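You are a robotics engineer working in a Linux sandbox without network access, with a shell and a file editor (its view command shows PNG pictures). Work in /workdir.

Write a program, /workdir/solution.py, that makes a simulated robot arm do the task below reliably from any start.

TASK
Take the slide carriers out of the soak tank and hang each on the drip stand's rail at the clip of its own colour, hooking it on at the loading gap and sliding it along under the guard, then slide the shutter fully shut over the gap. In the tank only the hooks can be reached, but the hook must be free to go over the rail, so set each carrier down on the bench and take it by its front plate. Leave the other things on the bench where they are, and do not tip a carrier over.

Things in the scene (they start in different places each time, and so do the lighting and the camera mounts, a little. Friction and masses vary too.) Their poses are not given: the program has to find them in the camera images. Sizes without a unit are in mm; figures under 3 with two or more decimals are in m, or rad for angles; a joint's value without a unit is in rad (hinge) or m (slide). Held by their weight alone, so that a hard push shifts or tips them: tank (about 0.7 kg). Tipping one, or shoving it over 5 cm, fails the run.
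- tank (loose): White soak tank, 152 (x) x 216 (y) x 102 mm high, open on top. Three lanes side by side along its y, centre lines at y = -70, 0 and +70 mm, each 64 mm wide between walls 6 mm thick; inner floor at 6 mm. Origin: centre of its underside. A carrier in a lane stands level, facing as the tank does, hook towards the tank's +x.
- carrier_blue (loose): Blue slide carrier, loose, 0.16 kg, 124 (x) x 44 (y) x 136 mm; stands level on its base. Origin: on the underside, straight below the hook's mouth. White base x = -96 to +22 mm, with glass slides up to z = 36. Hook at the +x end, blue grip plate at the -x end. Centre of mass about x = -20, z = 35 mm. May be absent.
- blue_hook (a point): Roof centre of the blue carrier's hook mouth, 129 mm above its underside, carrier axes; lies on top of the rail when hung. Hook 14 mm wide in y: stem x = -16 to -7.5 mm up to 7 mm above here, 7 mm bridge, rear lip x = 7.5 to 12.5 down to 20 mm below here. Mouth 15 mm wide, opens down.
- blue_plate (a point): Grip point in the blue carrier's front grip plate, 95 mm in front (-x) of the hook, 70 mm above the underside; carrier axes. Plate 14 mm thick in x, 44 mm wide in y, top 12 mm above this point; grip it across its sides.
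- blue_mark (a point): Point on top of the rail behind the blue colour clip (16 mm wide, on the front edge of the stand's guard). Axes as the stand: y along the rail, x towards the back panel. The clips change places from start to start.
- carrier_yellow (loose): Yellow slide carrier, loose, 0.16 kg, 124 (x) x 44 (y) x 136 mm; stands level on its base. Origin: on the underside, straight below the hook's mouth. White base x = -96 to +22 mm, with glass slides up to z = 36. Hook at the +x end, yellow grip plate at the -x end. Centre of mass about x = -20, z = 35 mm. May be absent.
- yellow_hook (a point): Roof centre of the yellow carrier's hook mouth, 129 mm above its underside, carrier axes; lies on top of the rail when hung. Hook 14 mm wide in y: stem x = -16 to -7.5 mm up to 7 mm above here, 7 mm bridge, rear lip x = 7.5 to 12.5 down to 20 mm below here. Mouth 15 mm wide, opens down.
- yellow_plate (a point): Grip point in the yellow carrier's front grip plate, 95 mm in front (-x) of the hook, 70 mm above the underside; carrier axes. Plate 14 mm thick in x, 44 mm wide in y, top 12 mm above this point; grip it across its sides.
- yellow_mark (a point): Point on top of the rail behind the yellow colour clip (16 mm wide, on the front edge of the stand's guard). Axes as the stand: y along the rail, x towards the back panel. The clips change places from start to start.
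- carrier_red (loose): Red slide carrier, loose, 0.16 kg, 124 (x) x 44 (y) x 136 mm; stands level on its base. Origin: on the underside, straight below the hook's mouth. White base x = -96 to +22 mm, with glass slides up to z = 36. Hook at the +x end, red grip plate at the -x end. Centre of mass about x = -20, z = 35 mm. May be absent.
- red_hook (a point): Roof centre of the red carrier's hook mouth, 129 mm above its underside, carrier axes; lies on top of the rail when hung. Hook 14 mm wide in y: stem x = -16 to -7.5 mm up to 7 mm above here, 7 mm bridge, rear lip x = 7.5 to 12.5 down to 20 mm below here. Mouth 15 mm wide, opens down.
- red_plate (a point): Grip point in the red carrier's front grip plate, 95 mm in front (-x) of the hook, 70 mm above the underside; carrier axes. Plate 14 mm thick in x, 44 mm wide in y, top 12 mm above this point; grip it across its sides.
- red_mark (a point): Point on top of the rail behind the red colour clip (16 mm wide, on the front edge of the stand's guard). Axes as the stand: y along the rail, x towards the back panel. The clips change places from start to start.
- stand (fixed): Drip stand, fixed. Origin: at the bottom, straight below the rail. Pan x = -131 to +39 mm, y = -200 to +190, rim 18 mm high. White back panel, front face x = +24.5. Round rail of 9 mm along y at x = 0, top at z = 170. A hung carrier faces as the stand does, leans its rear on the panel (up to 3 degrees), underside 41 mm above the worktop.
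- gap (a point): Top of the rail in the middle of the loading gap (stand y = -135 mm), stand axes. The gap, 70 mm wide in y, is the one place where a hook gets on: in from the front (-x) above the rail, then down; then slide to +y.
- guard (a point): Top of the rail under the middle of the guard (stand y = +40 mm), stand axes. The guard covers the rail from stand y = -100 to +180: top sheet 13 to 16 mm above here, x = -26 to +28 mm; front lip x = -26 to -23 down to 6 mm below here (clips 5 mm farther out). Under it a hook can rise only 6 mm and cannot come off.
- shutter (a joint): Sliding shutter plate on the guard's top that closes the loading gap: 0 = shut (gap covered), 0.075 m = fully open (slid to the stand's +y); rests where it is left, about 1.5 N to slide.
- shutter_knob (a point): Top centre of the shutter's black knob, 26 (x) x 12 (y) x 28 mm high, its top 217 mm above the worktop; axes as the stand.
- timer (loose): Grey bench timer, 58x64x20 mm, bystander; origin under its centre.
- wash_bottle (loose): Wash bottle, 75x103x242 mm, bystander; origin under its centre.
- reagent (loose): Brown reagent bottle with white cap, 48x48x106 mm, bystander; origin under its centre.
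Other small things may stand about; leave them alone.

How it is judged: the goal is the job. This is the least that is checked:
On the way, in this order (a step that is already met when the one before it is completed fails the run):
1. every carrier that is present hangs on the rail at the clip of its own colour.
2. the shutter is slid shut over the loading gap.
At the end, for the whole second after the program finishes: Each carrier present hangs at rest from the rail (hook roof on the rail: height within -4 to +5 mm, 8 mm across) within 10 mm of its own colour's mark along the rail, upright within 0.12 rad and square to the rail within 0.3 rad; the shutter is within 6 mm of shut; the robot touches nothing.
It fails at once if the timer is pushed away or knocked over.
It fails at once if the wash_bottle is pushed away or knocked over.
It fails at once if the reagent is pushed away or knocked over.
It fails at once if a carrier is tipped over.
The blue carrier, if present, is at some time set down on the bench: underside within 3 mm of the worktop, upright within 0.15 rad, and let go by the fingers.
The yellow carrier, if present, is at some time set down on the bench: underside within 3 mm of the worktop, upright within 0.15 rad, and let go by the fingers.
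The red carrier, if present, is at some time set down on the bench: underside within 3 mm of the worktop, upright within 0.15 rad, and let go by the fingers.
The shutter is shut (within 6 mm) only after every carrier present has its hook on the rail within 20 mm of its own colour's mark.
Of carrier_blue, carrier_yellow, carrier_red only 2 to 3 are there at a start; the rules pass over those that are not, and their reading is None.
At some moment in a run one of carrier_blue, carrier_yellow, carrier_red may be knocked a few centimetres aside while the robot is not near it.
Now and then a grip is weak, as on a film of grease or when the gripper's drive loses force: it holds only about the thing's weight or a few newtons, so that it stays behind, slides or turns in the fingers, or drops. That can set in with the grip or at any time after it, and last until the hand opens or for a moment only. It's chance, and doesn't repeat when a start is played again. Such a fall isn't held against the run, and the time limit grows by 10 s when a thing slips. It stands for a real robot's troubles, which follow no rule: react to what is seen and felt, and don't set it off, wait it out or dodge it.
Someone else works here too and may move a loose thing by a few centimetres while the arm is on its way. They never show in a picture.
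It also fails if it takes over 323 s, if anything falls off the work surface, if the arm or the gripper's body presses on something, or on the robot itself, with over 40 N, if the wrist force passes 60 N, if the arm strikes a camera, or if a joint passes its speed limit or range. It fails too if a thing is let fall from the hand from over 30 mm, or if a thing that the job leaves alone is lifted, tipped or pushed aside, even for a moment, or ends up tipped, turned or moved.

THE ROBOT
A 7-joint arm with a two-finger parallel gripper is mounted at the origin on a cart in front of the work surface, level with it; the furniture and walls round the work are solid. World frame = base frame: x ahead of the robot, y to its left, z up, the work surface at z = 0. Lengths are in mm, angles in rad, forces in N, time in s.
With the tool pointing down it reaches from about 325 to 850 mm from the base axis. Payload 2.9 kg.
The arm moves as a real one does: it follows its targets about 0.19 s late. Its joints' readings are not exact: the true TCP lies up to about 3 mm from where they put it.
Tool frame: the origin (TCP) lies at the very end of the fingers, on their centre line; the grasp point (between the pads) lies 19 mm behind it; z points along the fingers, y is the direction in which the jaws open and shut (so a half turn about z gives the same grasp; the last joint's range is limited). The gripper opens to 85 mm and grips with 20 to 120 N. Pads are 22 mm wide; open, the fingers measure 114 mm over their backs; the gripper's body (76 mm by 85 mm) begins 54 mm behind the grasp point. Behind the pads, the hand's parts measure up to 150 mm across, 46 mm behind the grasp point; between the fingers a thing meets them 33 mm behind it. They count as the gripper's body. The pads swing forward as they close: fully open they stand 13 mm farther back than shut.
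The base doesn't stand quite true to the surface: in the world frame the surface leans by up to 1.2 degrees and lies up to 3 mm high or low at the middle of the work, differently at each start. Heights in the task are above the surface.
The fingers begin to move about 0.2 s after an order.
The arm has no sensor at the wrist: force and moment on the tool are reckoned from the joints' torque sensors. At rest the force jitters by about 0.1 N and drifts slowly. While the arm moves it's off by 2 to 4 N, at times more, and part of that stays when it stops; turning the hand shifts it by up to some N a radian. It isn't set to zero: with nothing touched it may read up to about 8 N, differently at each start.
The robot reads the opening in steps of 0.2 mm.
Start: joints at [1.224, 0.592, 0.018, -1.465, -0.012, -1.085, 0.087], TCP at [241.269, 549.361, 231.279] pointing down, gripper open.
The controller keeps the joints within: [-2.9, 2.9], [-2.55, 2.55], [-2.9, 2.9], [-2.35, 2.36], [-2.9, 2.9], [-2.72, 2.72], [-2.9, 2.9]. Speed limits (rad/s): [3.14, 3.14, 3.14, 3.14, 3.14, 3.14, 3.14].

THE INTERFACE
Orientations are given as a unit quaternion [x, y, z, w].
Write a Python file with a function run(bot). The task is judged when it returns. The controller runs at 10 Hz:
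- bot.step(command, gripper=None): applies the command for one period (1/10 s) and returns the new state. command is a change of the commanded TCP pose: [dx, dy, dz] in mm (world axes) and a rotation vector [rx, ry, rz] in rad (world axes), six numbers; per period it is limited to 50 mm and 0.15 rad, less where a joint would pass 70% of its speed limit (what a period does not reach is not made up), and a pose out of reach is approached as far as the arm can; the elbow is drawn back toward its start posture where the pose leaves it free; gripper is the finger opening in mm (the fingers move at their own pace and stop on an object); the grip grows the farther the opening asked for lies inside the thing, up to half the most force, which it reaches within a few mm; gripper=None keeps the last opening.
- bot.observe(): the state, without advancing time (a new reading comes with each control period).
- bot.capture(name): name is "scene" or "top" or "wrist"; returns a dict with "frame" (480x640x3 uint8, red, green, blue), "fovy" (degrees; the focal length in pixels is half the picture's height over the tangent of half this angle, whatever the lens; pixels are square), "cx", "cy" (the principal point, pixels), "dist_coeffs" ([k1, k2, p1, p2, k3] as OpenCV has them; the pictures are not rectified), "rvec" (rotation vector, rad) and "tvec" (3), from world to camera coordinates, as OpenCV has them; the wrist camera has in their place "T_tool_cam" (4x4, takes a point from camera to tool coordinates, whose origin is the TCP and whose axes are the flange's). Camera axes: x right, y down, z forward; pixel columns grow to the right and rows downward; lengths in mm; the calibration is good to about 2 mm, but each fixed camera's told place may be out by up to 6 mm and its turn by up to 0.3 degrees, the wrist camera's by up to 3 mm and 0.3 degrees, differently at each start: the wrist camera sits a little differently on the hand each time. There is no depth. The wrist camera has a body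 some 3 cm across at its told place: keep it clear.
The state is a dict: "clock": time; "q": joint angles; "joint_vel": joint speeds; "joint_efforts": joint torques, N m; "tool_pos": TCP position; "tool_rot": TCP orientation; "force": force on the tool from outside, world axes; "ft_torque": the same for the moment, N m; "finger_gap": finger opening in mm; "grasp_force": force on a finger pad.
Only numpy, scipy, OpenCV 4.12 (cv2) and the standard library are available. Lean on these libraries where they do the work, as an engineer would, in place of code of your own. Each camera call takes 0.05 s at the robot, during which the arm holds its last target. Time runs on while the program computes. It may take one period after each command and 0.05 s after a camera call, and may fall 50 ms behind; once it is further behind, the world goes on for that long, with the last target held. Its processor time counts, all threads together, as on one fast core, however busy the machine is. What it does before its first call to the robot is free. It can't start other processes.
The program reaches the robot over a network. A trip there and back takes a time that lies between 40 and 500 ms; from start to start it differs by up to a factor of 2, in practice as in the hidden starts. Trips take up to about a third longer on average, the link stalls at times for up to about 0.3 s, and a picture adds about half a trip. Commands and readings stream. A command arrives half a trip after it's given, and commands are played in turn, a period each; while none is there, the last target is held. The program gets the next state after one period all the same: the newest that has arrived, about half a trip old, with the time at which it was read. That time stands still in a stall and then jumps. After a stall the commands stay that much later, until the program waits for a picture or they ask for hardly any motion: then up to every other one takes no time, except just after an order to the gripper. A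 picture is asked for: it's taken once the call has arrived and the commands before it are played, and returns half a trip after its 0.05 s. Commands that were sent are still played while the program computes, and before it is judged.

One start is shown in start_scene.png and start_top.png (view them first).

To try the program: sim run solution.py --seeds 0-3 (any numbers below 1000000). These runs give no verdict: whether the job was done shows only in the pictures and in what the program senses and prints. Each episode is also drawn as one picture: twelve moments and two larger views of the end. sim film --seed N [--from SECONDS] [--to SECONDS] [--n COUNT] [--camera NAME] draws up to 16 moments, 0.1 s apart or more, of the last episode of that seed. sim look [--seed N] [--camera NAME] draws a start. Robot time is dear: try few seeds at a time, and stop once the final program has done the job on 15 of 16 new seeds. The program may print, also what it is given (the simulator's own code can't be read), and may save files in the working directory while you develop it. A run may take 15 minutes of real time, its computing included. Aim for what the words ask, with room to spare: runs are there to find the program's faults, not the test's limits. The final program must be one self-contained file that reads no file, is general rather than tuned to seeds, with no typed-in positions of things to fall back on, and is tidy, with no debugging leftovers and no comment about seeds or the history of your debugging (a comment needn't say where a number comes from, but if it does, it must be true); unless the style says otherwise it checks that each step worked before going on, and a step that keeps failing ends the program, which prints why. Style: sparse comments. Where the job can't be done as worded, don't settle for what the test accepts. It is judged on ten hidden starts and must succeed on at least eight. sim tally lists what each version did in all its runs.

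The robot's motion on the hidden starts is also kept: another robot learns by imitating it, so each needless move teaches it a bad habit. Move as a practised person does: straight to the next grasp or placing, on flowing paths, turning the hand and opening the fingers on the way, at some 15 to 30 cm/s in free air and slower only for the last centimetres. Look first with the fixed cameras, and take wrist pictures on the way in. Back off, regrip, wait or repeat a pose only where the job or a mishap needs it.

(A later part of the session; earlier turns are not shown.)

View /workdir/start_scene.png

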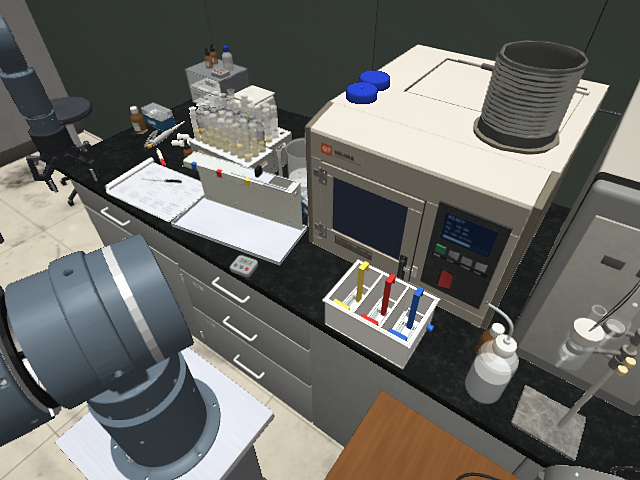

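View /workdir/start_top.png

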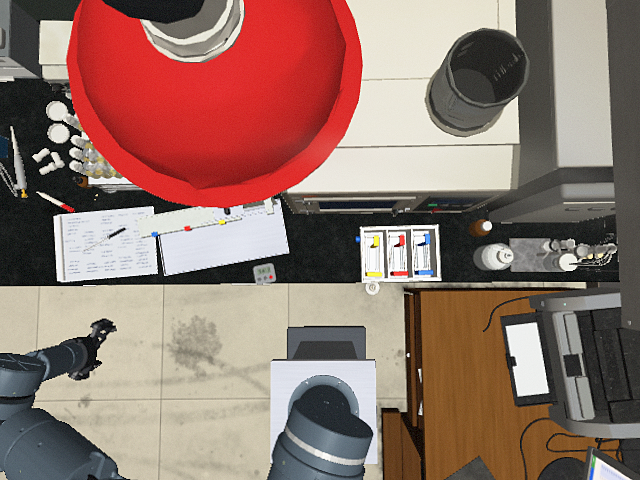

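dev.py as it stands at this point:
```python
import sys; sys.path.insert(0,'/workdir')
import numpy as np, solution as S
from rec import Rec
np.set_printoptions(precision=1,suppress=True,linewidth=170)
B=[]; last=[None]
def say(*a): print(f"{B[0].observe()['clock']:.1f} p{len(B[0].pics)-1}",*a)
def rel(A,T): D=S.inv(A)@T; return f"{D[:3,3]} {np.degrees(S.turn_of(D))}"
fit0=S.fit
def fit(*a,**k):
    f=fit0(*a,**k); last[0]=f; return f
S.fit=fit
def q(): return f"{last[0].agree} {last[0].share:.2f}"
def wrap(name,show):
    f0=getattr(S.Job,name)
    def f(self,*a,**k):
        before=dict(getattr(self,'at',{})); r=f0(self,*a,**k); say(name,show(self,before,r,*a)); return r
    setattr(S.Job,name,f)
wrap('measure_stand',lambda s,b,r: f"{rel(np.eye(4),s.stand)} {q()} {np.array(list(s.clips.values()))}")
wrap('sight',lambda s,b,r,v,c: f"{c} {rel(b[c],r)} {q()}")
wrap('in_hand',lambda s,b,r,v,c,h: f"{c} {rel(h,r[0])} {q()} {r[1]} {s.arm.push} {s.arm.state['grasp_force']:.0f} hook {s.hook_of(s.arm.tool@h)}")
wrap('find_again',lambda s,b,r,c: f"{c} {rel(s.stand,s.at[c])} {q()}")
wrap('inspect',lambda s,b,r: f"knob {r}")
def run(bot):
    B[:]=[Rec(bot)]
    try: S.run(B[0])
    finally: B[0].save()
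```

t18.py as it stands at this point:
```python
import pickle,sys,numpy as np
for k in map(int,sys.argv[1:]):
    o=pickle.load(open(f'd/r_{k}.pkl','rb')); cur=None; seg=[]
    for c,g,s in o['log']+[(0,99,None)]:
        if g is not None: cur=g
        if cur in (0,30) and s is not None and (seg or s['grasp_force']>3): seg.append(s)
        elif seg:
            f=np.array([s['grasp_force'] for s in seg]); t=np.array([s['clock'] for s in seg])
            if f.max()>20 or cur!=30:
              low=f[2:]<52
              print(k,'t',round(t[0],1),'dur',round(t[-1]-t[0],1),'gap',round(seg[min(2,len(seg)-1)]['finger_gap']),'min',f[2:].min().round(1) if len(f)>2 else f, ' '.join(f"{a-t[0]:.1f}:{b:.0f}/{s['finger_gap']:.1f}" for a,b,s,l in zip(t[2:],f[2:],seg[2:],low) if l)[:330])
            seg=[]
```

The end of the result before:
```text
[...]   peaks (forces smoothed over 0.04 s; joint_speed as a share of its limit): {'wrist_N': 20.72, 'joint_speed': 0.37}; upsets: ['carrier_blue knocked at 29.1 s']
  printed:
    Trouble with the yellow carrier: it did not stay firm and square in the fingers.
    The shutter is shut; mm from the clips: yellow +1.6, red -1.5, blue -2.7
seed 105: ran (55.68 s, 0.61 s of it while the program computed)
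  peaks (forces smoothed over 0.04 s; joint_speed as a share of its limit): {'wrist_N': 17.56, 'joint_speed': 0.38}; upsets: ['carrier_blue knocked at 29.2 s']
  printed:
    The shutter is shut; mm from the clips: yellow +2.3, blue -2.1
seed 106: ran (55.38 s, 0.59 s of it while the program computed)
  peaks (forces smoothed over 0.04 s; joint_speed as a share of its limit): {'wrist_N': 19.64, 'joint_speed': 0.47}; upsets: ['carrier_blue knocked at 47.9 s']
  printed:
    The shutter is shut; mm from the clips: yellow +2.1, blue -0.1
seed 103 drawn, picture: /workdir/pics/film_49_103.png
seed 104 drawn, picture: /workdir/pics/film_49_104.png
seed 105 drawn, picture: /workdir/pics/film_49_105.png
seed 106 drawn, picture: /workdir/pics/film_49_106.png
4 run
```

```bash
cd /workdir && sim film --seed 103 --from 60 --to 69 --n 16 --camera wrist; sim film --seed 104 --from 17.5 --to 23.5 --n 16 --camera wrist
```

```text
picture: /workdir/pics/part_4_103.png
picture: /workdir/pics/part_5_104.png
```

View /workdir/pics/part_4_103.png

View /workdir/pics/part_5_104.png

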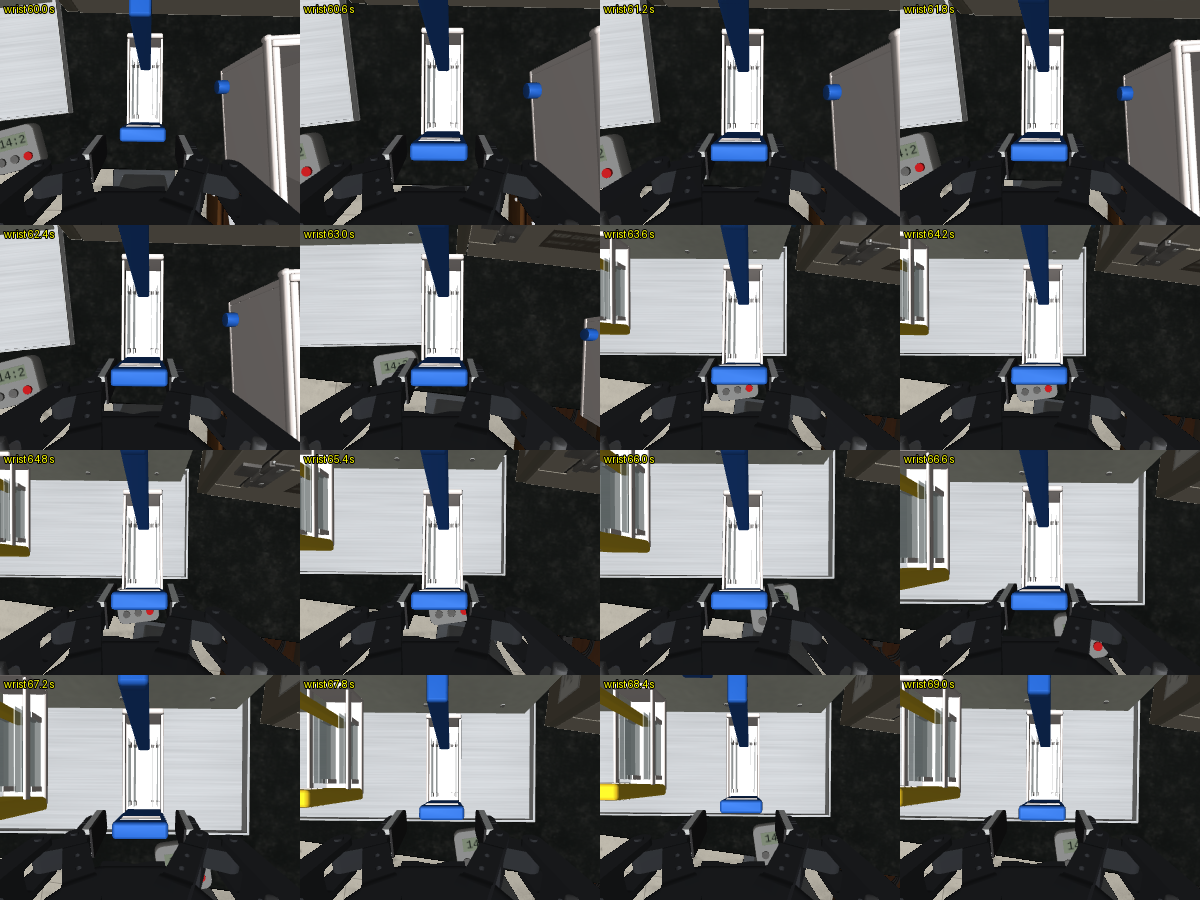

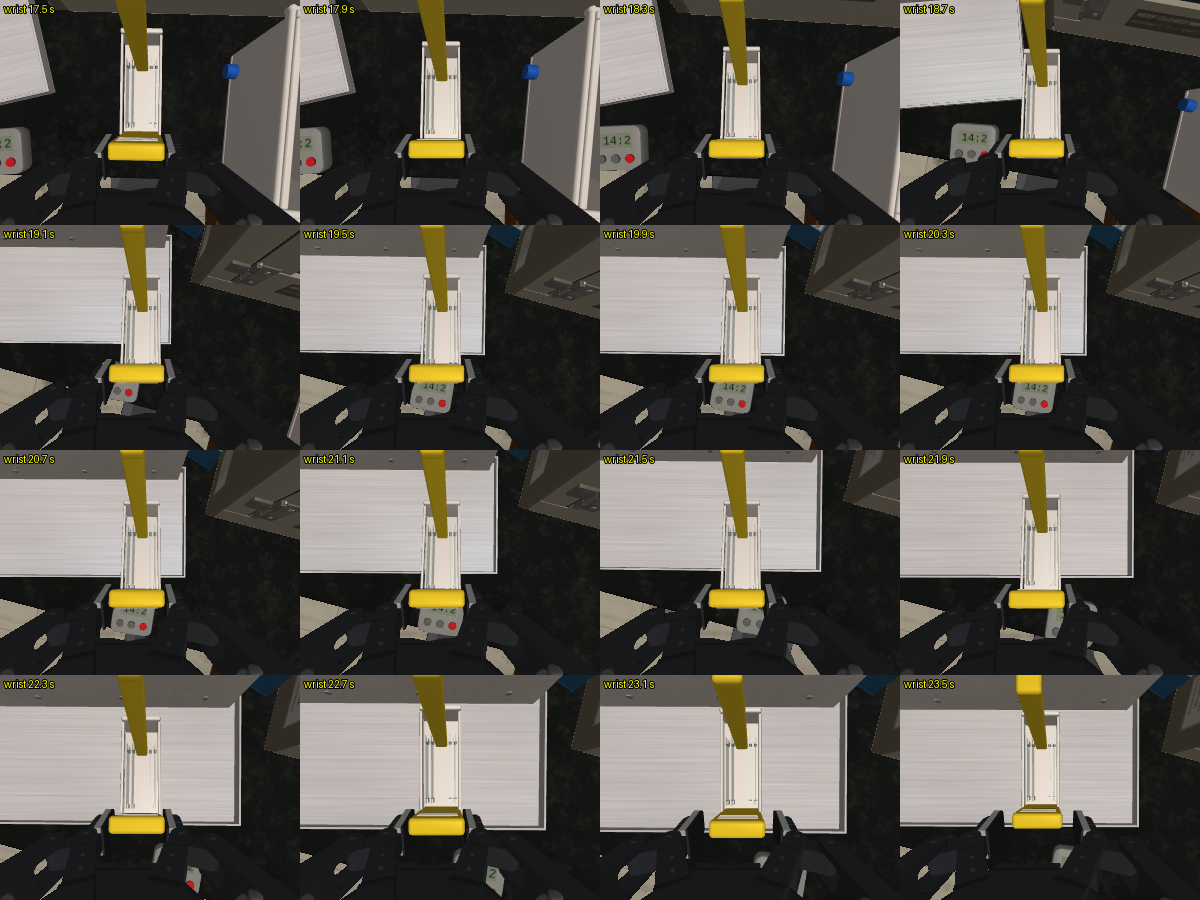

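```bash
cd /workdir && sim run solution.py --seeds 107-110
```

```text
seed 107: ran (76.71 s, 0.6 s of it while the program computed)
  peaks (forces smoothed over 0.04 s; joint_speed as a share of its limit): {'wrist_N': 18.53, 'joint_speed': 0.42}; upsets: ['carrier_yellow knocked at 51.3 s']
  printed:
    The shutter is shut; mm from the clips: yellow +1.8, red -0.3, blue -3.0
seed 108: ran (54.71 s, 0.49 s of it while the program computed)
  peaks (forces smoothed over 0.04 s; joint_speed as a share of its limit): {'wrist_N': 20.28, 'joint_speed': 0.52}
  printed:
    The shutter is shut; mm from the clips: blue +3.3, yellow -4.0
seed 109: ran (76.54 s, 0.64 s of it while the program computed)
  peaks (forces smoothed over 0.04 s; joint_speed as a share of its limit): {'wrist_N': 22.17, 'joint_speed': 0.43}
  printed:
    The shutter is shut; mm from the clips: red +2.8, yellow -0.9, blue -2.6
seed 110: ran (85.69 s, 0.6 s of it while the program computed)
  peaks (forces smoothed over 0.04 s; joint_speed as a share of its limit): {'wrist_N': 19.28, 'joint_speed': 0.44}; upsets: ['carrier_yellow knocked at 51.2 s']
  printed:
    Trouble with the red carrier: the grip went weak.
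    The yellow carrier is not at its clip; putting that right.
    The shutter is shut; mm from the clips: red +2.0, yellow +0.6, blue -2.9
seed 107 drawn, picture: /workdir/pics/film_53_107.png
seed 108 drawn, picture: /workdir/pics/film_53_108.png
seed 109 drawn, picture: /workdir/pics/film_53_109.png
seed 110 drawn, picture: /workdir/pics/film_53_110.png
4 run
```

```bash
cd /workdir && cat > ends.py <<'E'
import sys,glob,cv2,numpy as np
ims=[]
for s in sys.argv[1:]:
    f=sorted(glob.glob(f'pics/film_*_{s}.png'),key=lambda p:int(p.split('_')[1]))[-1]; im=cv2.imread(f)
    w=im[675:1000,:600]; t=cv2.resize(im[850:985,700:1100],None,fx=1.5,fy=1.5)
    m=np.vstack([w,t[:,:600]]); cv2.putText(m,s,(500,320),0,1,(0,255,0),2); ims.append(m)
while len(ims)%3: ims.append(ims[0]*0)
cv2.imwrite('a.png',np.vstack([np.hstack(ims[i:i+3]) for i in range(0,len(ims),3)]))
E
python3 ends.py 103 104 105 106 107 108 109 110
```

View /workdir/a.png

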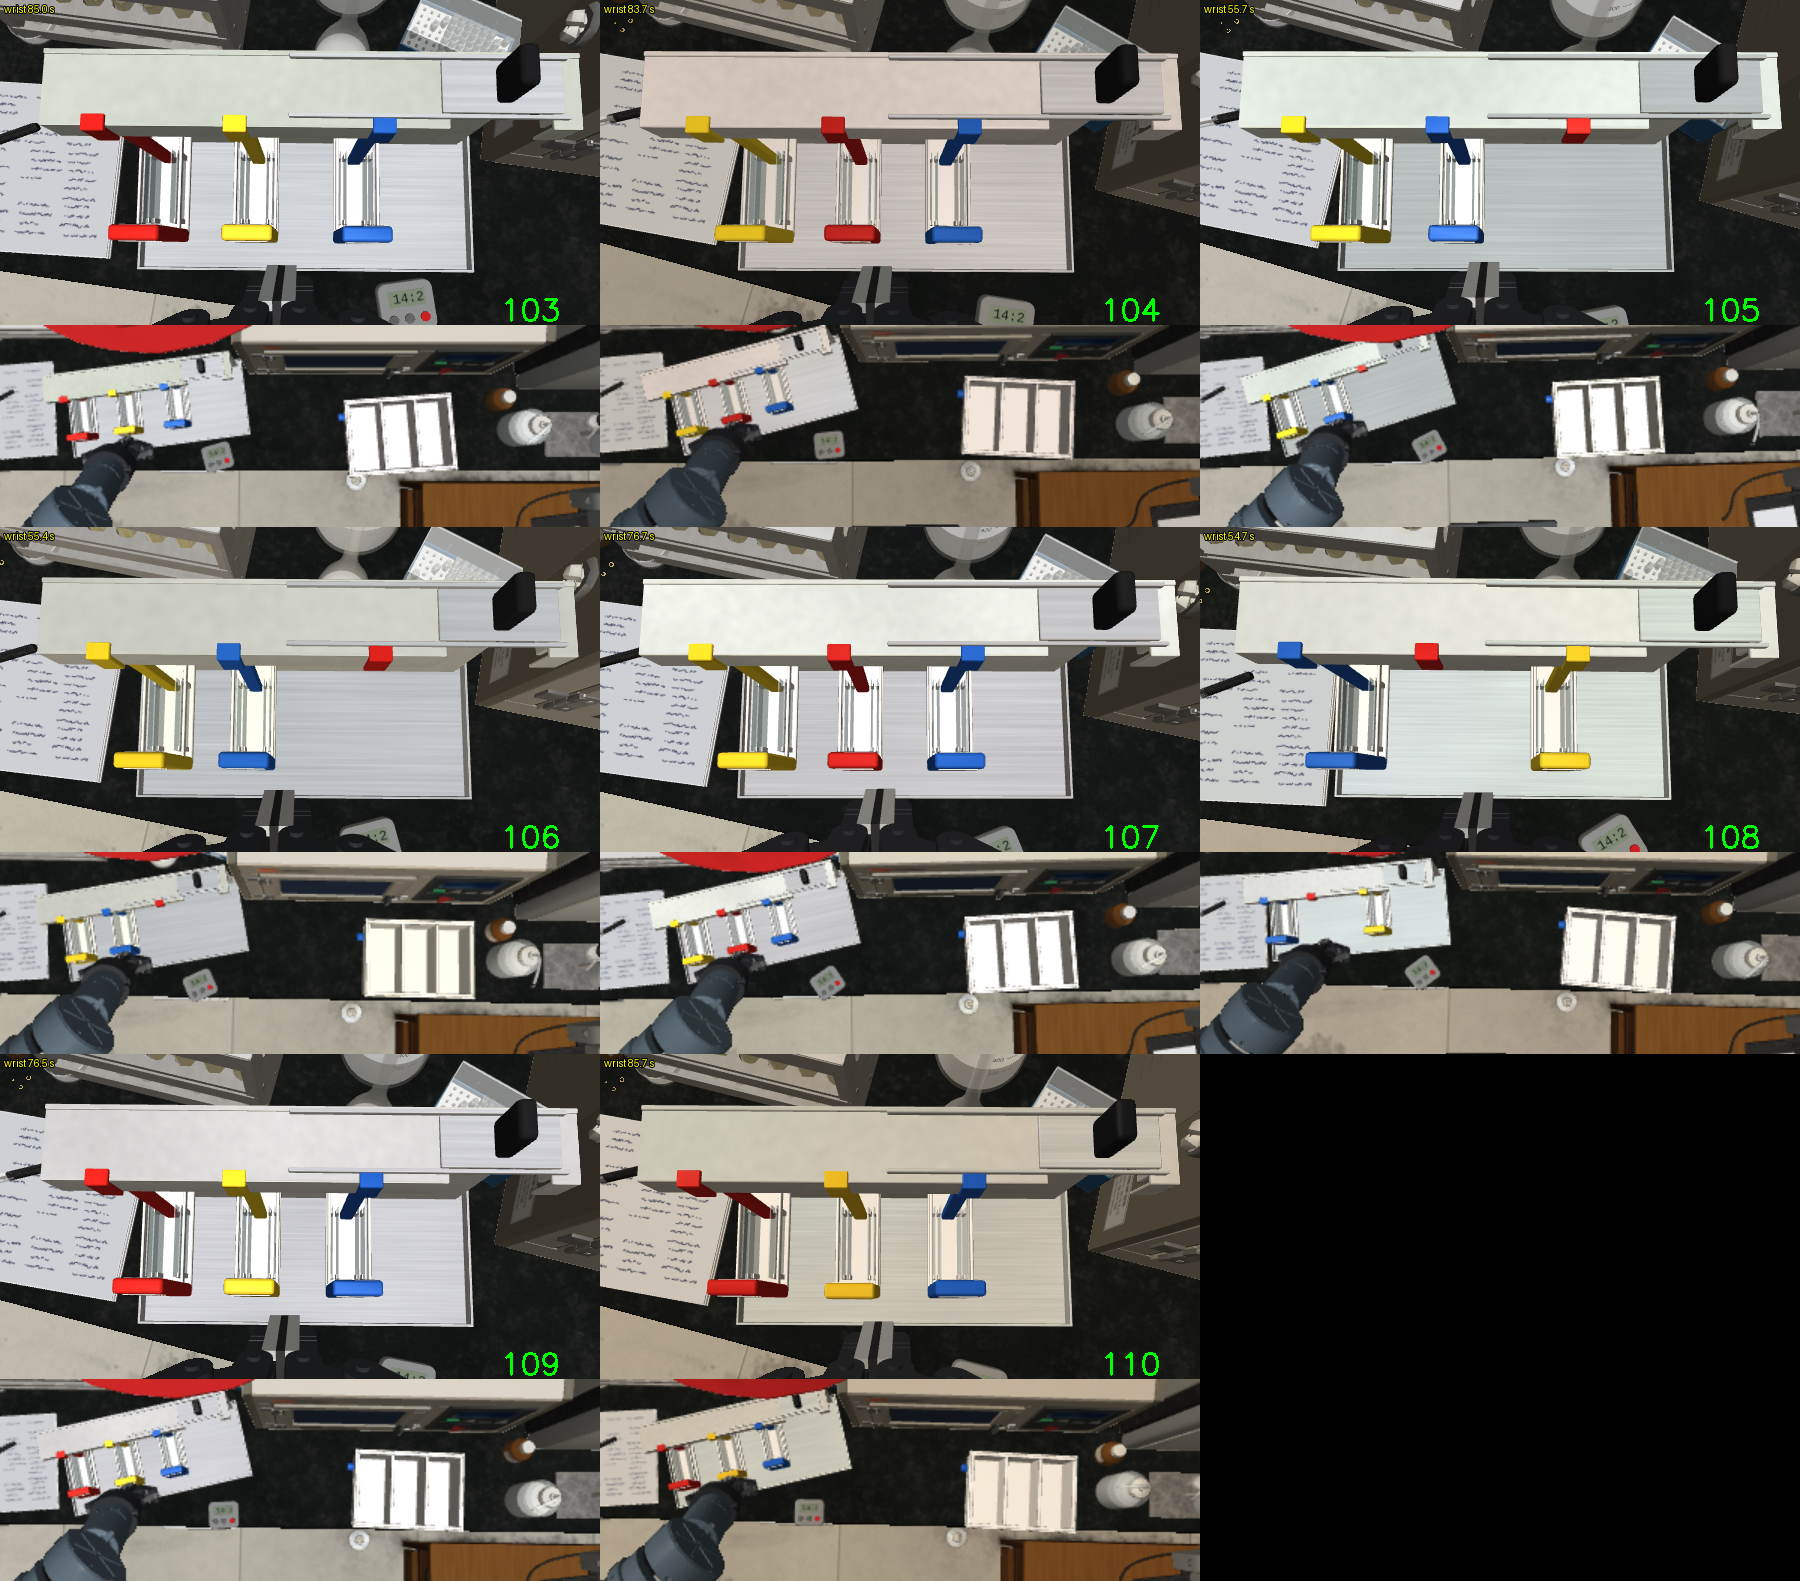

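```bash
cd /workdir && sim run solution.py --seeds 111-115
```

```text
seed 111: ran (68.08 s, 0.54 s of it while the program computed)
  peaks (forces smoothed over 0.04 s; joint_speed as a share of its limit): {'wrist_N': 32.81, 'joint_speed': 0.4}; upsets: ['carrier_blue knocked at 12.9 s']
  printed:
    Trouble with the yellow carrier: it did not stay firm and square in the fingers.
    Trouble with the blue carrier: the grip went weak.
    The shutter is shut; mm from the clips: yellow -3.0, blue -2.3
seed 112: ran (86.73 s, 0.57 s of it while the program computed)
  peaks (forces smoothed over 0.04 s; joint_speed as a share of its limit): {'wrist_N': 20.34, 'joint_speed': 0.44}; upsets: ['carrier_blue knocked at 53.8 s']
  printed:
    Trouble with the red carrier: it did not stay firm and square in the fingers.
    Trouble with the blue carrier: the grip went weak.
    The shutter is shut; mm from the clips: yellow +3.5, red -1.4, blue -3.3
seed 113: ran (92.97 s, 0.57 s of it while the program computed)
  peaks (forces smoothed over 0.04 s; joint_speed as a share of its limit): {'wrist_N': 18.54, 'joint_speed': 0.36}
  printed:
    Trouble with the red carrier: it did not stay firm and square in the fingers.
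    Trouble with the red carrier: it did not stay firm and square in the fingers.
    The shutter is shut; mm from the clips: red +1.4, yellow -2.9, blue -2.4
seed 114: ran (86.38 s, 0.53 s of it while the program computed)
  peaks (forces smoothed over 0.04 s; joint_speed as a share of its limit): {'wrist_N': 19.52, 'joint_speed': 0.52}; upsets: ['carrier_blue knocked at 10.4 s']
  printed:
    Trouble with the blue carrier: the grip went weak.
    Trouble with the blue carrier: the grip went weak.
    Trouble with the blue carrier: the grip went weak.
    The shutter is shut; mm from the clips: red +2.6, yellow +0.2, blue -3.3
seed 115: ran (76.57 s, 0.56 s of it while the program computed)
  peaks (forces smoothed over 0.04 s; joint_speed as a share of its limit): {'wrist_N': 18.67, 'joint_speed': 0.37}; upsets: ['carrier_blue knocked at 34.2 s']
  printed:
    The shutter is shut; mm from the clips: yellow +1.6, red -2.6, blue -2.3
seed 111 drawn, picture: /workdir/pics/film_58_111.png
seed 112 drawn, picture: /workdir/pics/film_58_112.png
seed 113 drawn, picture: /workdir/pics/film_58_113.png
seed 114 drawn, picture: /workdir/pics/film_58_114.png
seed 115 drawn, picture: /workdir/pics/film_58_115.png
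5 run
```

```bash
cd /workdir && sim film --seed 114 --from 52 --to 70 --n 16 --camera wrist; sim run dev.py --seeds 114 | grep -v -E "picture"; python3 t18.py 21
```

```text
picture: /workdir/pics/part_6_114.png
seed 114: ran (83.03 s, 0.56 s of it while the program computed)
  peaks (forces smoothed over 0.04 s; joint_speed as a share of its limit): {'wrist_N': 19.43, 'joint_speed': 0.52}; upsets: ['carrier_blue knocked at 13.8 s']
  printed:
    5.1 p3 measure_stand [567.3 310.6  -6.3] [-0.7 -0.6 10.7] 797 0.97 [-53.   40.4 141.6]
    8.0 p4 sight red [-2.7  2.1  0. ] [ 0.  -0.  -0.2] 98 0.93
    Trouble with the red carrier: the grip went weak.
    11.5 p5 sight red [-0.3 -3.3 -0. ] [-0.  -0.  -0.2] 100 0.92
    16.0 p6 in_hand red [ 0.7  0.6 -1.2] [ 0.3 -0.  -0.8] 91 0.93 False [0. 0. 0.] 60 hook [-100.2 -353.1   -4.8]
    19.0 p7 sight red [ 0.3 -1.3 -0. ] [ 0.   0.  -0.4] 148 0.93
    21.4 p8 in_hand red [-0.   0.1 -0.1] [0.2 0.2 0. ] 169 0.98 False [0. 0. 0.] 61 hook [-101.6 -353.6  -23.5]
    23.4 p9 in_hand red [-0.1  0.2 -0. ] [ 0.1  0.4 -0. ] 169 0.98 False [0. 0. 0.] 61 hook [ -37.9 -137.1   27.8]
    25.2 p10 in_hand red [-0.1  0.2  0.1] [ 0.2  0.3 -0. ] 170 0.98 False [0.8 1.4 0.6] 61 hook [  -0.1 -135.     2.1]
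    33.2 p11 sight yellow [-4.2  0.4 -0. ] [ 0.  -0.  -1.1] 101 0.96
    38.7 p12 in_hand yellow [ 0.9 -0.  -0.4] [ 0.3  0.1 -0.4] 89 0.91 False [0. 0. 0.] 58 hook [-100.6 -353.    -4.9]
    41.6 p13 sight yellow [ 0.2 -1.5  0. ] [0. 0. 0.] 154 0.97
    44.1 p14 in_hand yellow [0.3 0.3 0.4] [0.2 0.1 0.1] 167 0.97 False [0. 0. 0.] 61 hook [-101.2 -354.1  -23.2]
    46.2 p15 in_hand yellow [0.3 0.2 0.8] [0.1 0.3 0. ] 166 0.97 False [0. 0. 0.] 61 hook [ -38.  -136.8   27.7]
    48.0 p16 in_hand yellow [0.3 0.2 0.8] [ 0.1  0.3 -0. ] 169 0.97 False [ 1.7 -0.4  1.4] 61 hook [  -0.  -135.     2.2]
    54.5 p17 sight blue [-6.7 -6.8 -0. ] [ 0.  -0.  -1.3] 94 0.93
    Trouble with the blue carrier: the grip went weak.
    58.1 p18 sight blue [ 8.3 -2.9  0. ] [-0.   0.  -0.4] 107 0.91
    63.1 p19 in_hand blue [ 0.6  0.4 -1.2] [ 0.3  0.  -0.8] 91 0.93 False [0. 0. 0.] 59 hook [-100.1 -353.    -4.8]
    66.1 p20 sight blue [ 0.3 -1.1 -0. ] [ 0.   0.  -0.1] 147 0.92
    68.6 p21 in_hand blue [0.1 0.1 0.2] [0.1 0.3 0. ] 168 0.97 False [0. 0. 0.] 61 hook [-101.7 -353.5  -23.6]
    70.7 p22 in_hand blue [0.1 0.1 0.2] [ 0.1  0.4 -0. ] 169 0.98 False [0. 0. 0.] 61 hook [ -37.9 -137.    27.8]
    72.7 p23 in_hand blue [0.  0.1 0.3] [ 0.1  0.4 -0. ] 168 0.98 False [1.7 0.5 0.9] 61 hook [  -0.1 -135.     2.2]
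    76.5 p24 sight red [-0.2  3.4 -0.5] [ 0.1 -0.1 -0.6] 73 0.90
    76.5 p24 sight yellow [ 0.7  0.2 -0. ] [ 0.1  0.1 -0.1] 62 0.95
    76.5 p24 sight blue [ 0.4 -3.2 -0.1] [-0.1  0.2  0. ] 51 0.78
    76.5 p24 inspect knob -69.5
    81.6 p25 sight red [-0.2  0.1 -0.4] [ 0.2 -0.2 -0.6] 70 0.86
    81.6 p25 sight yellow [0.7 0.1 0. ] [-0.1  0.2 -0. ] 51 0.78
    81.6 p25 sight blue [ 0.4 -0.3 -0.1] [-0.1  0.2 -0. ] 51 0.77
    81.6 p25 inspect knob -132.75
    The shutter is shut; mm from the clips: red +2.8, yellow +0.3, blue -3.1
    saved 21
1 run
21 t 9.5 dur 0.3 gap 14 min 4.0 0.2:19/13.6 0.3:4/14.0
21 t 13.0 dur 4.0 gap 13 min 58.4 
21 t 20.3 dur 7.6 gap 43 min 61.1 
21 t 34.7 dur 4.9 gap 13 min 58.4 
21 t 43.0 dur 7.0 gap 43 min 61.1 
21 t 56.1 dur 0.4 gap 13 min 37.4 0.3:38/13.2 0.4:37/13.2
21 t 59.7 dur 4.2 gap 13 min 58.4 
21 t 67.5 dur 6.6 gap 43 min 61.1
```

```bash
cd /workdir && sim run solution.py --seeds 116-119; python3 ends.py 111 112 113 114 115 116 117 118 119; md5sum solution.py; sim tally
```

View /workdir/a.png

```text
seed 116: ran (61.28 s, 0.58 s of it while the program computed)
  peaks (forces smoothed over 0.04 s; joint_speed as a share of its limit): {'wrist_N': 19.52, 'joint_speed': 0.41}; upsets: ['carrier_yellow knocked at 47.2 s']
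  printed:
    The yellow carrier is not at its clip; putting that right.
    The shutter is shut; mm from the clips: blue +1.3, yellow -2.1
seed 117: ran (77.24 s, 0.61 s of it while the program computed)
  peaks (forces smoothed over 0.04 s; joint_speed as a share of its limit): {'wrist_N': 18.4, 'joint_speed': 0.41}; upsets: ['carrier_yellow knocked at 62.8 s']
  printed:
    Trouble with the red carrier: the grip went weak.
    Trouble with the yellow carrier: it did not stay firm and square in the fingers.
    Trouble with the yellow carrier: it did not stay firm and square in the fingers.
    The yellow carrier is not at its clip; putting that right.
    The shutter is shut; mm from the clips: red -0.6, yellow -0.9
seed 118: ran (77.44 s, 0.54 s of it while the program computed)
  peaks (forces smoothed over 0.04 s; joint_speed as a share of its limit): {'wrist_N': 19.59, 'joint_speed': 0.43}; upsets: ['carrier_yellow knocked at 23.6 s']
  printed:
    The shutter is shut; mm from the clips: red +2.4, yellow -0.8, blue -3.1
seed 119: ran (63.63 s, 0.59 s of it while the program computed)
  peaks (forces smoothed over 0.04 s; joint_speed as a share of its limit): {'wrist_N': 20.62, 'joint_speed': 0.39}; upsets: ['carrier_red knocked at 39.0 s']
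  printed:
    The red carrier is not at its clip; putting that right.
    The shutter is shut; mm from the clips: red -0.4, yellow -1.0
seed 116 drawn, picture: /workdir/pics/film_63_116.png
seed 117 drawn, picture: /workdir/pics/film_63_117.png
seed 118 drawn, picture: /workdir/pics/film_63_118.png
seed 119 drawn, picture: /workdir/pics/film_63_119.png
4 run
1342168e9b1127c5b9d7f43aa70c1d07  solution.py
versions 1-5: 8 runs
version 6, probe3.py: 2 runs, on seeds 5-6; peak wrist force 2 N, highest fall 0 mm, largest shift of a thing to be left alone 0 mm
version 7, devx.py: 2 runs, on seeds 5-6; peak wrist force 63 N, highest fall 1 mm, largest shift of a thing to be left alone 1 mm
version 8, devf.py: 1 runs, on seeds 7; peak wrist force 29 N, highest fall 0 mm, largest shift of a thing to be left alone 5 mm
version 9, devf.py: 1 runs, on seeds 5; peak wrist force 19 N, highest fall 1 mm, largest shift of a thing to be left alone 0 mm
version 10, devf.py: 1 runs, on seeds 4; peak wrist force 20 N, highest fall 0 mm, largest shift of a thing to be left alone 0 mm
version 11, devf.py: 1 runs, on seeds 7; peak wrist force 67 N, highest fall 0 mm, largest shift of a thing to be left alone 0 mm
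version 12, devf.py: 1 runs, on seeds 7; peak wrist force 25 N, highest fall 2 mm, largest shift of a thing to be left alone 2 mm
version 13, dev.py: 8 runs, on seeds 10-12,21-23,103,114; peak wrist force 61 N, highest fall 2 mm, largest shift of a thing to be left alone 6 mm
version 14, probe4.py: 16 runs, on seeds 20-35; peak wrist force 1 N, highest fall 0 mm, largest shift of a thing to be left alone 0 mm
version 15, devk.py: 1 runs, on seeds 23; peak wrist force 10 N, highest fall 0 mm, largest shift of a thing to be left alone 0 mm
version 16, solution.py: 4 runs, on seeds 100-103; peak wrist force 61 N, highest fall 1 mm, largest shift of a thing to be left alone 2 mm
version 17, solution.py as it stands: 17 runs, on seeds 103-119; peak wrist force 33 N, highest fall 3 mm, largest shift of a thing to be left alone 7 mm
```

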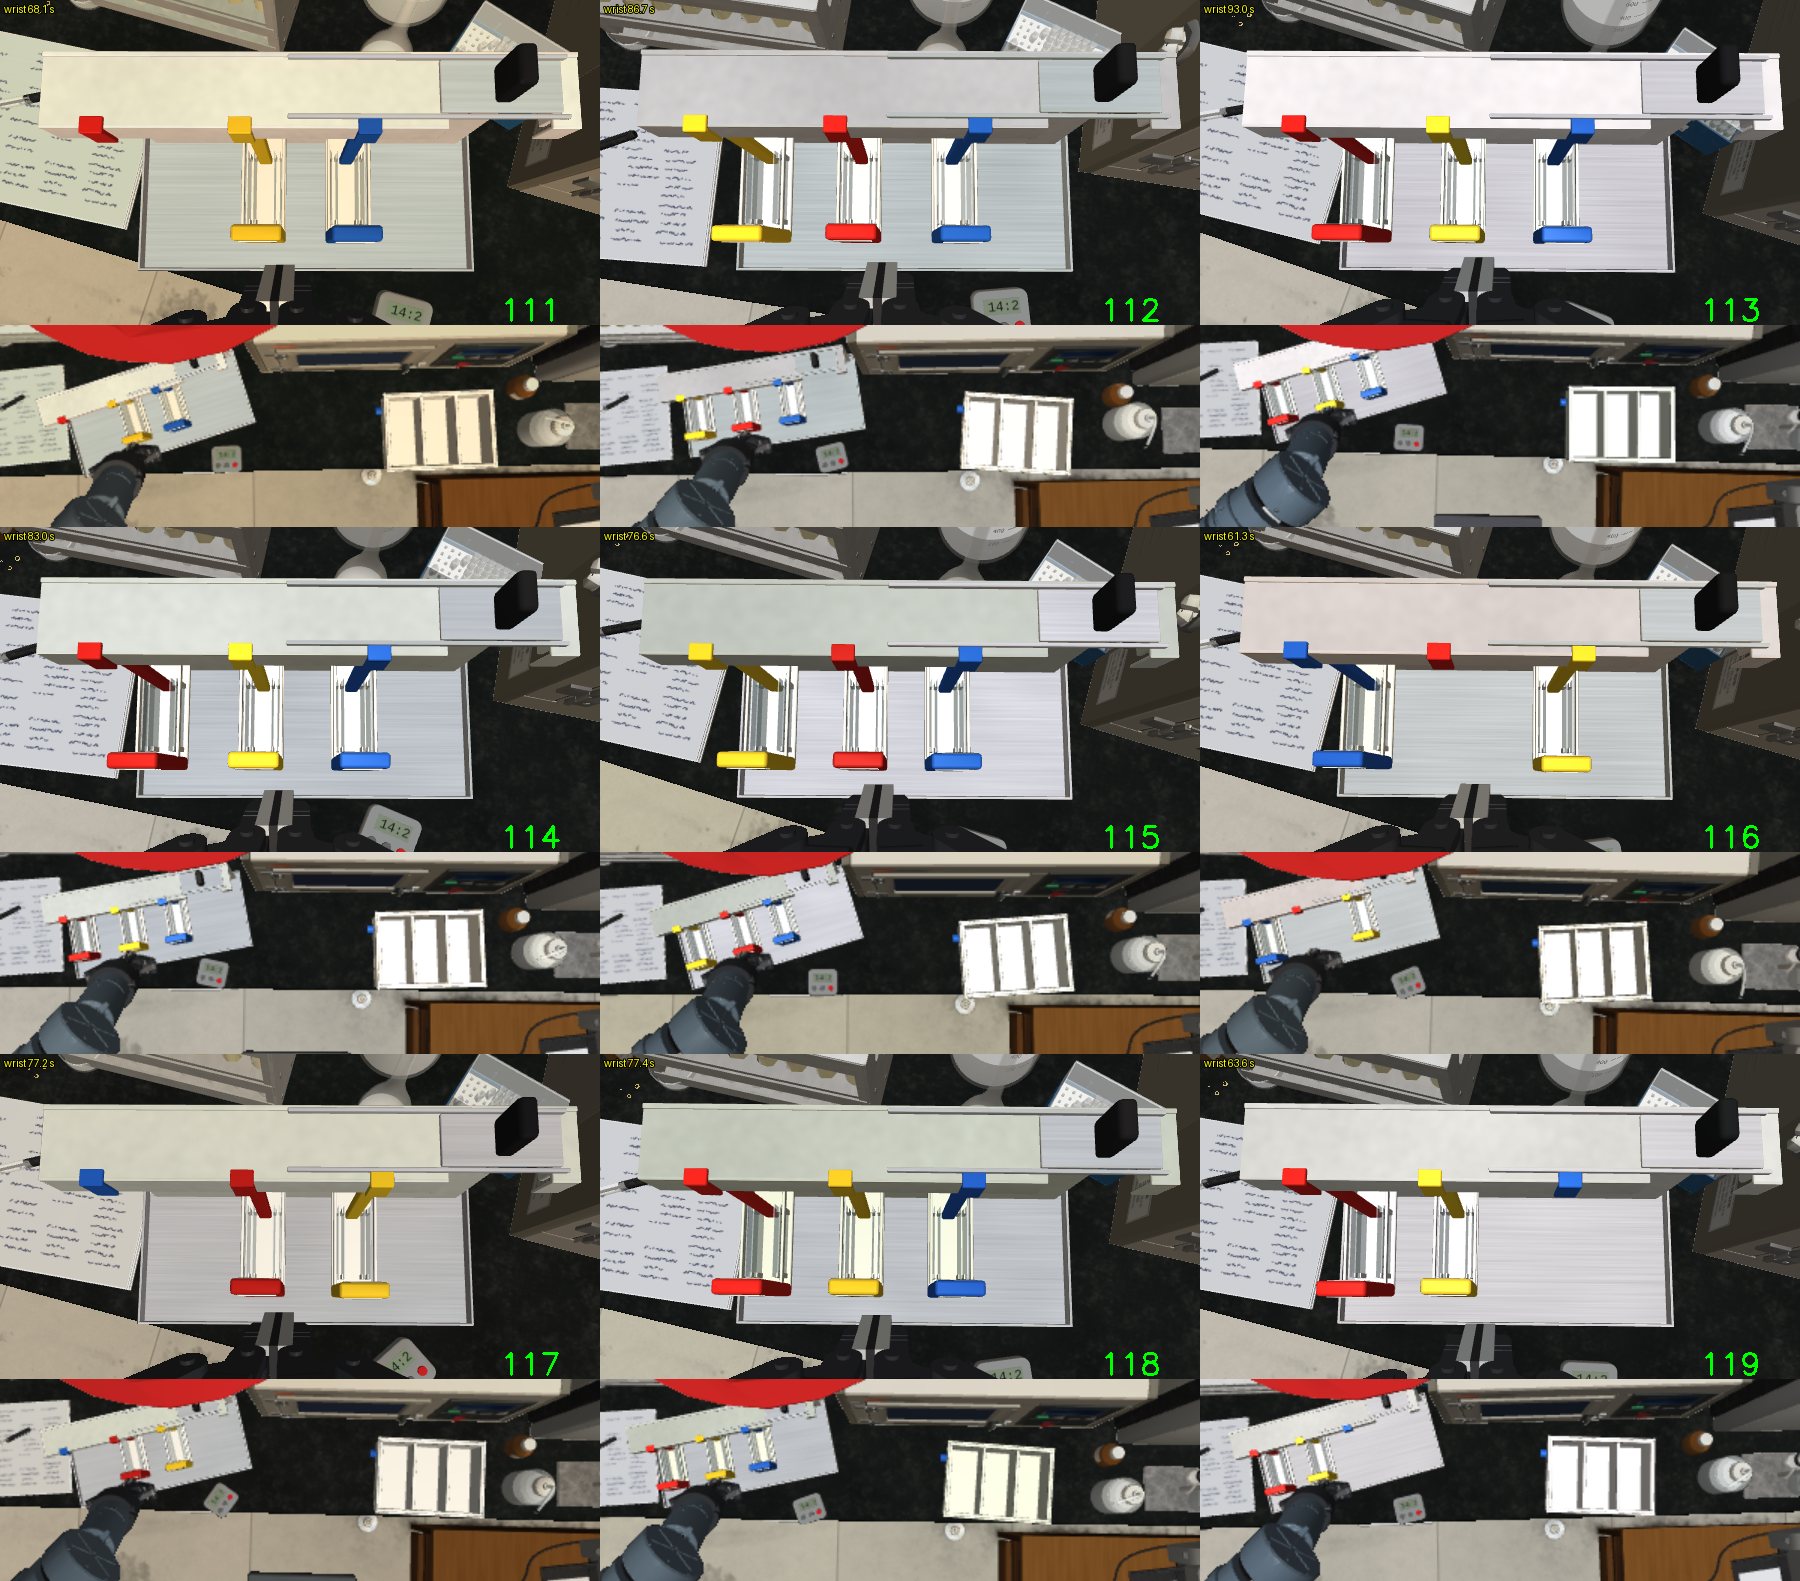

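```bash
cd /workdir && sim film --seed 118 --from 0 --to 77 --n 2 --camera top; python3 -c "
import cv2,glob
f=sorted(glob.glob('/workdir/pics/part_*_118.png'))[-1]; print(f,cv2.imread(f).shape)"; sim film --seed 118 --from 0 --to 0 --n 1 --camera top;  python3 -c "
import cv2,glob
f=sorted(glob.glob('/workdir/pics/part_*_118.png'))[-1]; print(f,cv2.imread(f).shape)"
```

```text
picture: /workdir/pics/part_7_118.png
/workdir/pics/part_7_118.png (450, 1200, 3)
picture: /workdir/pics/part_8_118.png
/workdir/pics/part_8_118.png (450, 1200, 3)
```

```bash
cd /workdir && cat > shift.py <<'E'
import subprocess,cv2,numpy as np,glob
ims=[]
for s in range(103,120):
    p=subprocess.run(f'sim film --seed {s} --from 0 --to 0 --n 1 --camera top',shell=True,capture_output=True,text=True).stdout.split()[-1]
    A=cv2.imread(p)[:,:600]
    f=sorted(glob.glob(f'pics/film_*_{s}.png'),key=lambda p:int(p.split('_')[1]))[-1]; B=cv2.imread(f)[675:1125,600:]
    D=np.clip(cv2.absdiff(A,B).astype(int)*4,0,255).astype(np.uint8)[185:290,190:500]
    m=cv2.resize(D,None,fx=2,fy=2,interpolation=cv2.INTER_NEAREST); cv2.putText(m,str(s),(540,205),0,.8,(0,255,0),2); ims.append(m)
while len(ims)%3: ims.append(ims[0]*0)
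cv2.imwrite('a.png',np.vstack([np.hstack(ims[i:i+3]) for i in range(0,len(ims),3)]))
E
python3 shift.py
```

View /workdir/a.png

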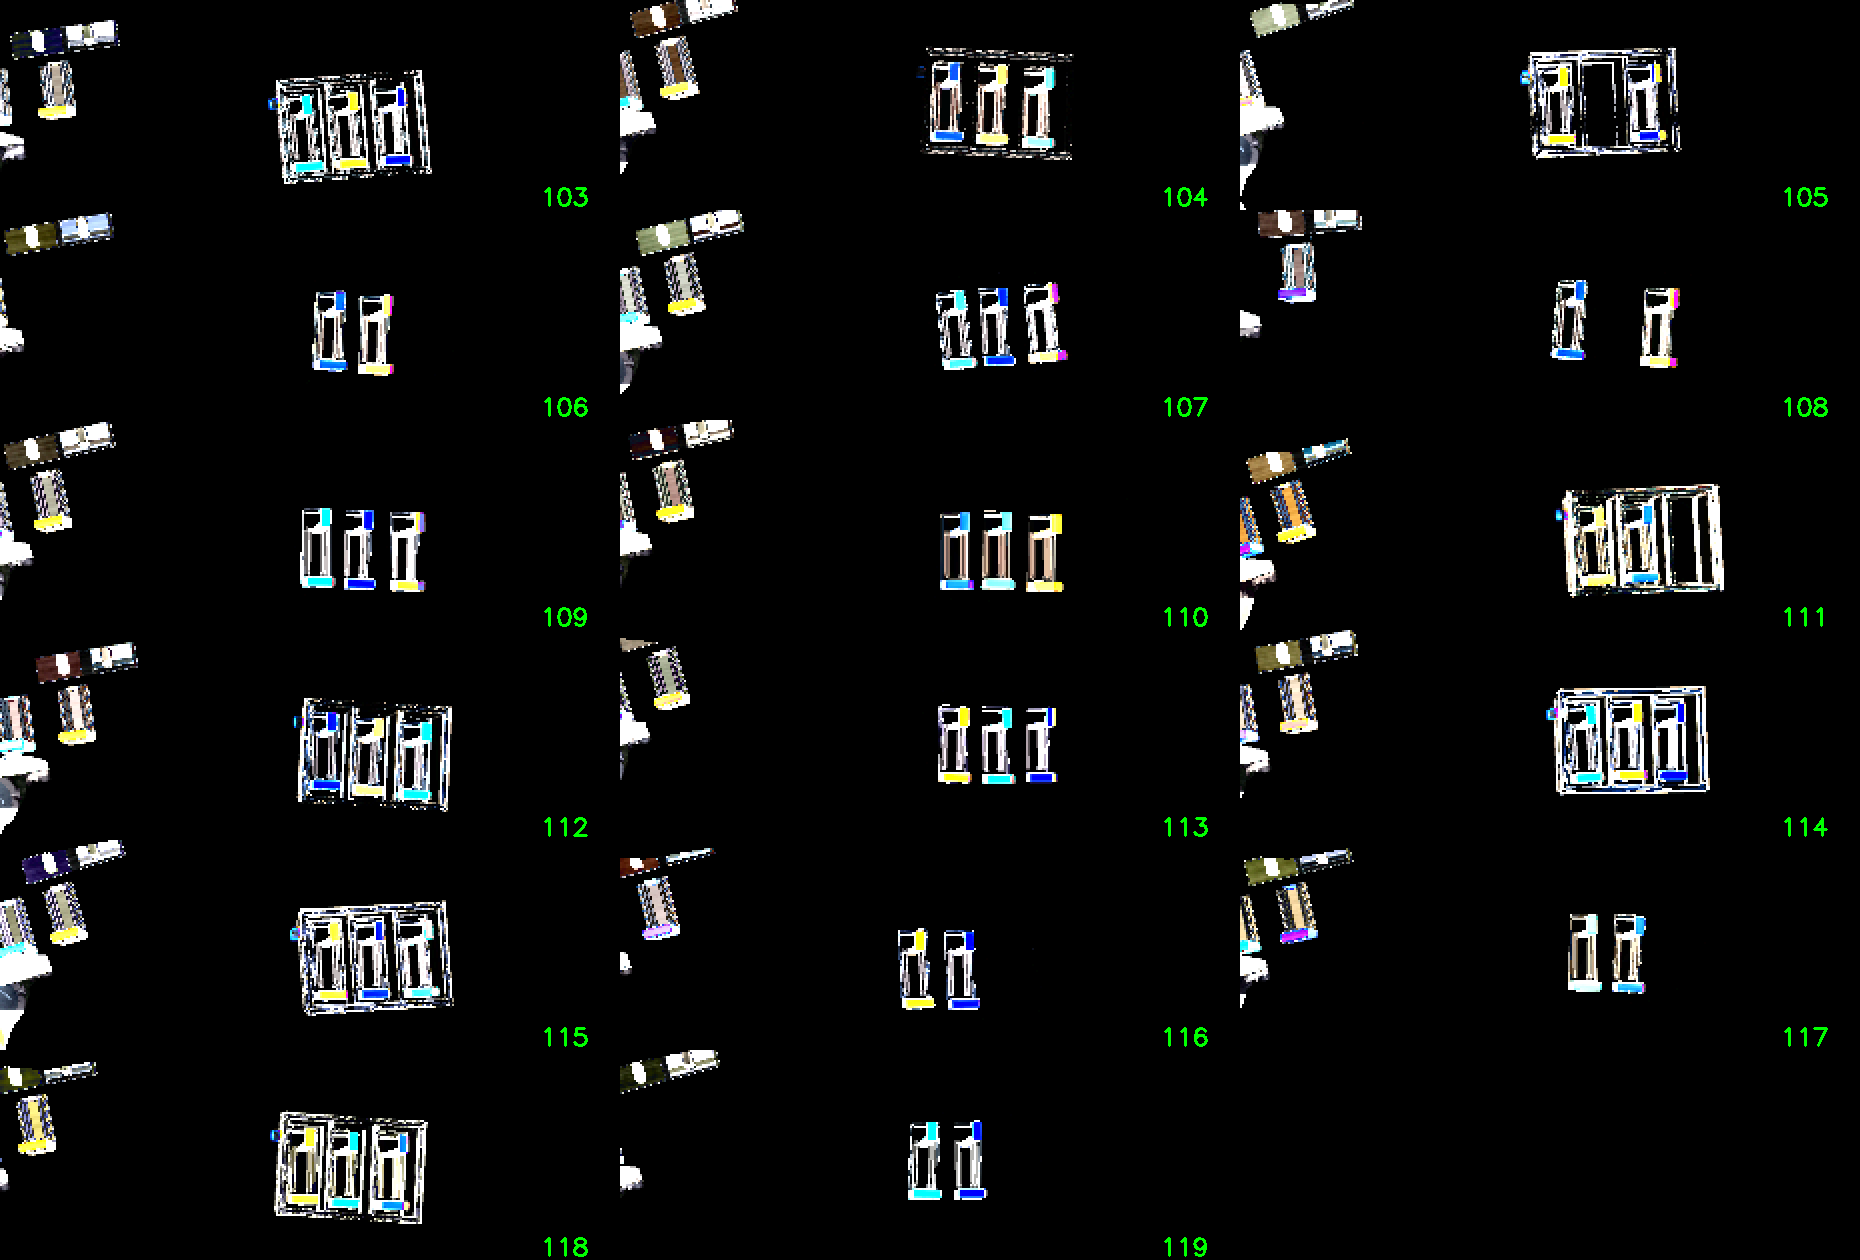

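```bash
cd /workdir && cat > shift2.py <<'E'
import subprocess,cv2,numpy as np,glob
def fr(s,t):
    p=subprocess.run(f'sim film --seed {s} --from {t} --to {t} --n 1 --camera top',shell=True,capture_output=True,text=True).stdout.split()[-1]
    return cv2.imread(p)[:,:600]
def corners(im):
    g=cv2.resize(im[205:280,320:425].min(2),None,fx=8,fy=8,interpolation=cv2.INTER_LINEAR)
    return g
for s,k in ((103,23.4),(104,29.1),(105,29.2),(111,12.9),(112,53.8),(114,13.8),(115,34.2),(118,23.6)):
    f=sorted(glob.glob(f'pics/film_*_{s}.png'),key=lambda p:int(p.split('_')[1]))[-1]
    out=[]
    for im in (fr(s,0),fr(s,k-.2),fr(s,k+.9),cv2.imread(f)[675:1125,600:]):
        c=im[215:260,312:345].astype(float); w=np.clip(c[...,0]-c[...,2]-25,0,None)*(c[...,2]<90)
        n,l,st,ce=cv2.connectedComponentsWithStats(np.uint8(w>0))
        if n<2: out.append(None); continue
        i=1+np.argmin(np.where(st[1:,4]>4,ce[1:,0],99)); ww=w*(l==i); y,x=np.mgrid[:w.shape[0],:w.shape[1]]
        out.append((round((ww*x).sum()/ww.sum(),1),round((ww*y).sum()/ww.sum(),1)))
    print(s,"tank's blue tap (px): start, before knock, after knock, end",[None if o is None else tuple(map(float,o)) for o in out])
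E
python3 shift2.py; md5sum solution.py; grep -n -i -E "seed|debug|NOTE\b|TODO" solution.py; grep -c "" solution.py
```

```text
103 tank's blue tap (px): start, before knock, after knock, end [(14.2, 21.4), (14.2, 21.4), (14.3, 21.4), (15.1, 21.0)]
104 tank's blue tap (px): start, before knock, after knock, end [(27.8, 5.6), (27.8, 5.6), (27.9, 5.4), (27.9, 5.4)]
105 tank's blue tap (px): start, before knock, after knock, end [(20.6, 7.5), (20.6, 7.5), (20.6, 8.2), (20.2, 9.0)]
111 tank's blue tap (px): start, before knock, after knock, end [None, None, None, None]
112 tank's blue tap (px): start, before knock, after knock, end [(26.5, 15.6), (26.5, 15.6), (27.0, 15.4), (27.6, 15.5)]
114 tank's blue tap (px): start, before knock, after knock, end [(31.7, 11.9), (31.7, 11.9), None, (32.0, 11.4)]
115 tank's blue tap (px): start, before knock, after knock, end [(25.6, 15.8), (25.6, 15.8), (24.8, 17.2), (24.7, 17.0)]
118 tank's blue tap (px): start, before knock, after knock, end [(15.2, 12.3), (15.2, 12.3), (15.4, 12.2), (16.5, 12.0)]
1342168e9b1127c5b9d7f43aa70c1d07  solution.py
936
```

```bash
cd /workdir && sed -e 's/for s,k in (.*/for s,k in ((103,23.4),(118,23.6),(105,29.2),(112,53.8)):/' -e 's/fr(s,0),fr(s,k-.2),fr(s,k+.9)/fr(s,k+.9),fr(s,k+1.6),fr(s,k+3),fr(s,k+12)/' -e 's/start, before knock, after knock, end/knock+0.9, +1.6, +3, +12 s, end/' shift2.py > shift3.py && python3 shift3.py
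```

```text
103 tank's blue tap (px): knock+0.9, +1.6, +3, +12 s, end [(14.3, 21.4), (14.3, 21.4), (14.3, 21.4), (15.1, 21.0), (15.1, 21.0)]
118 tank's blue tap (px): knock+0.9, +1.6, +3, +12 s, end [(15.4, 12.2), (15.4, 12.2), (15.4, 12.2), None, (16.5, 12.0)]
105 tank's blue tap (px): knock+0.9, +1.6, +3, +12 s, end [(20.6, 8.2), (20.6, 8.2), (20.6, 8.2), (20.2, 9.0), (20.2, 9.0)]
112 tank's blue tap (px): knock+0.9, +1.6, +3, +12 s, end [(27.0, 15.4), (27.0, 15.4), (27.0, 15.4), (30.6, 5.2), (27.6, 15.5)]
```

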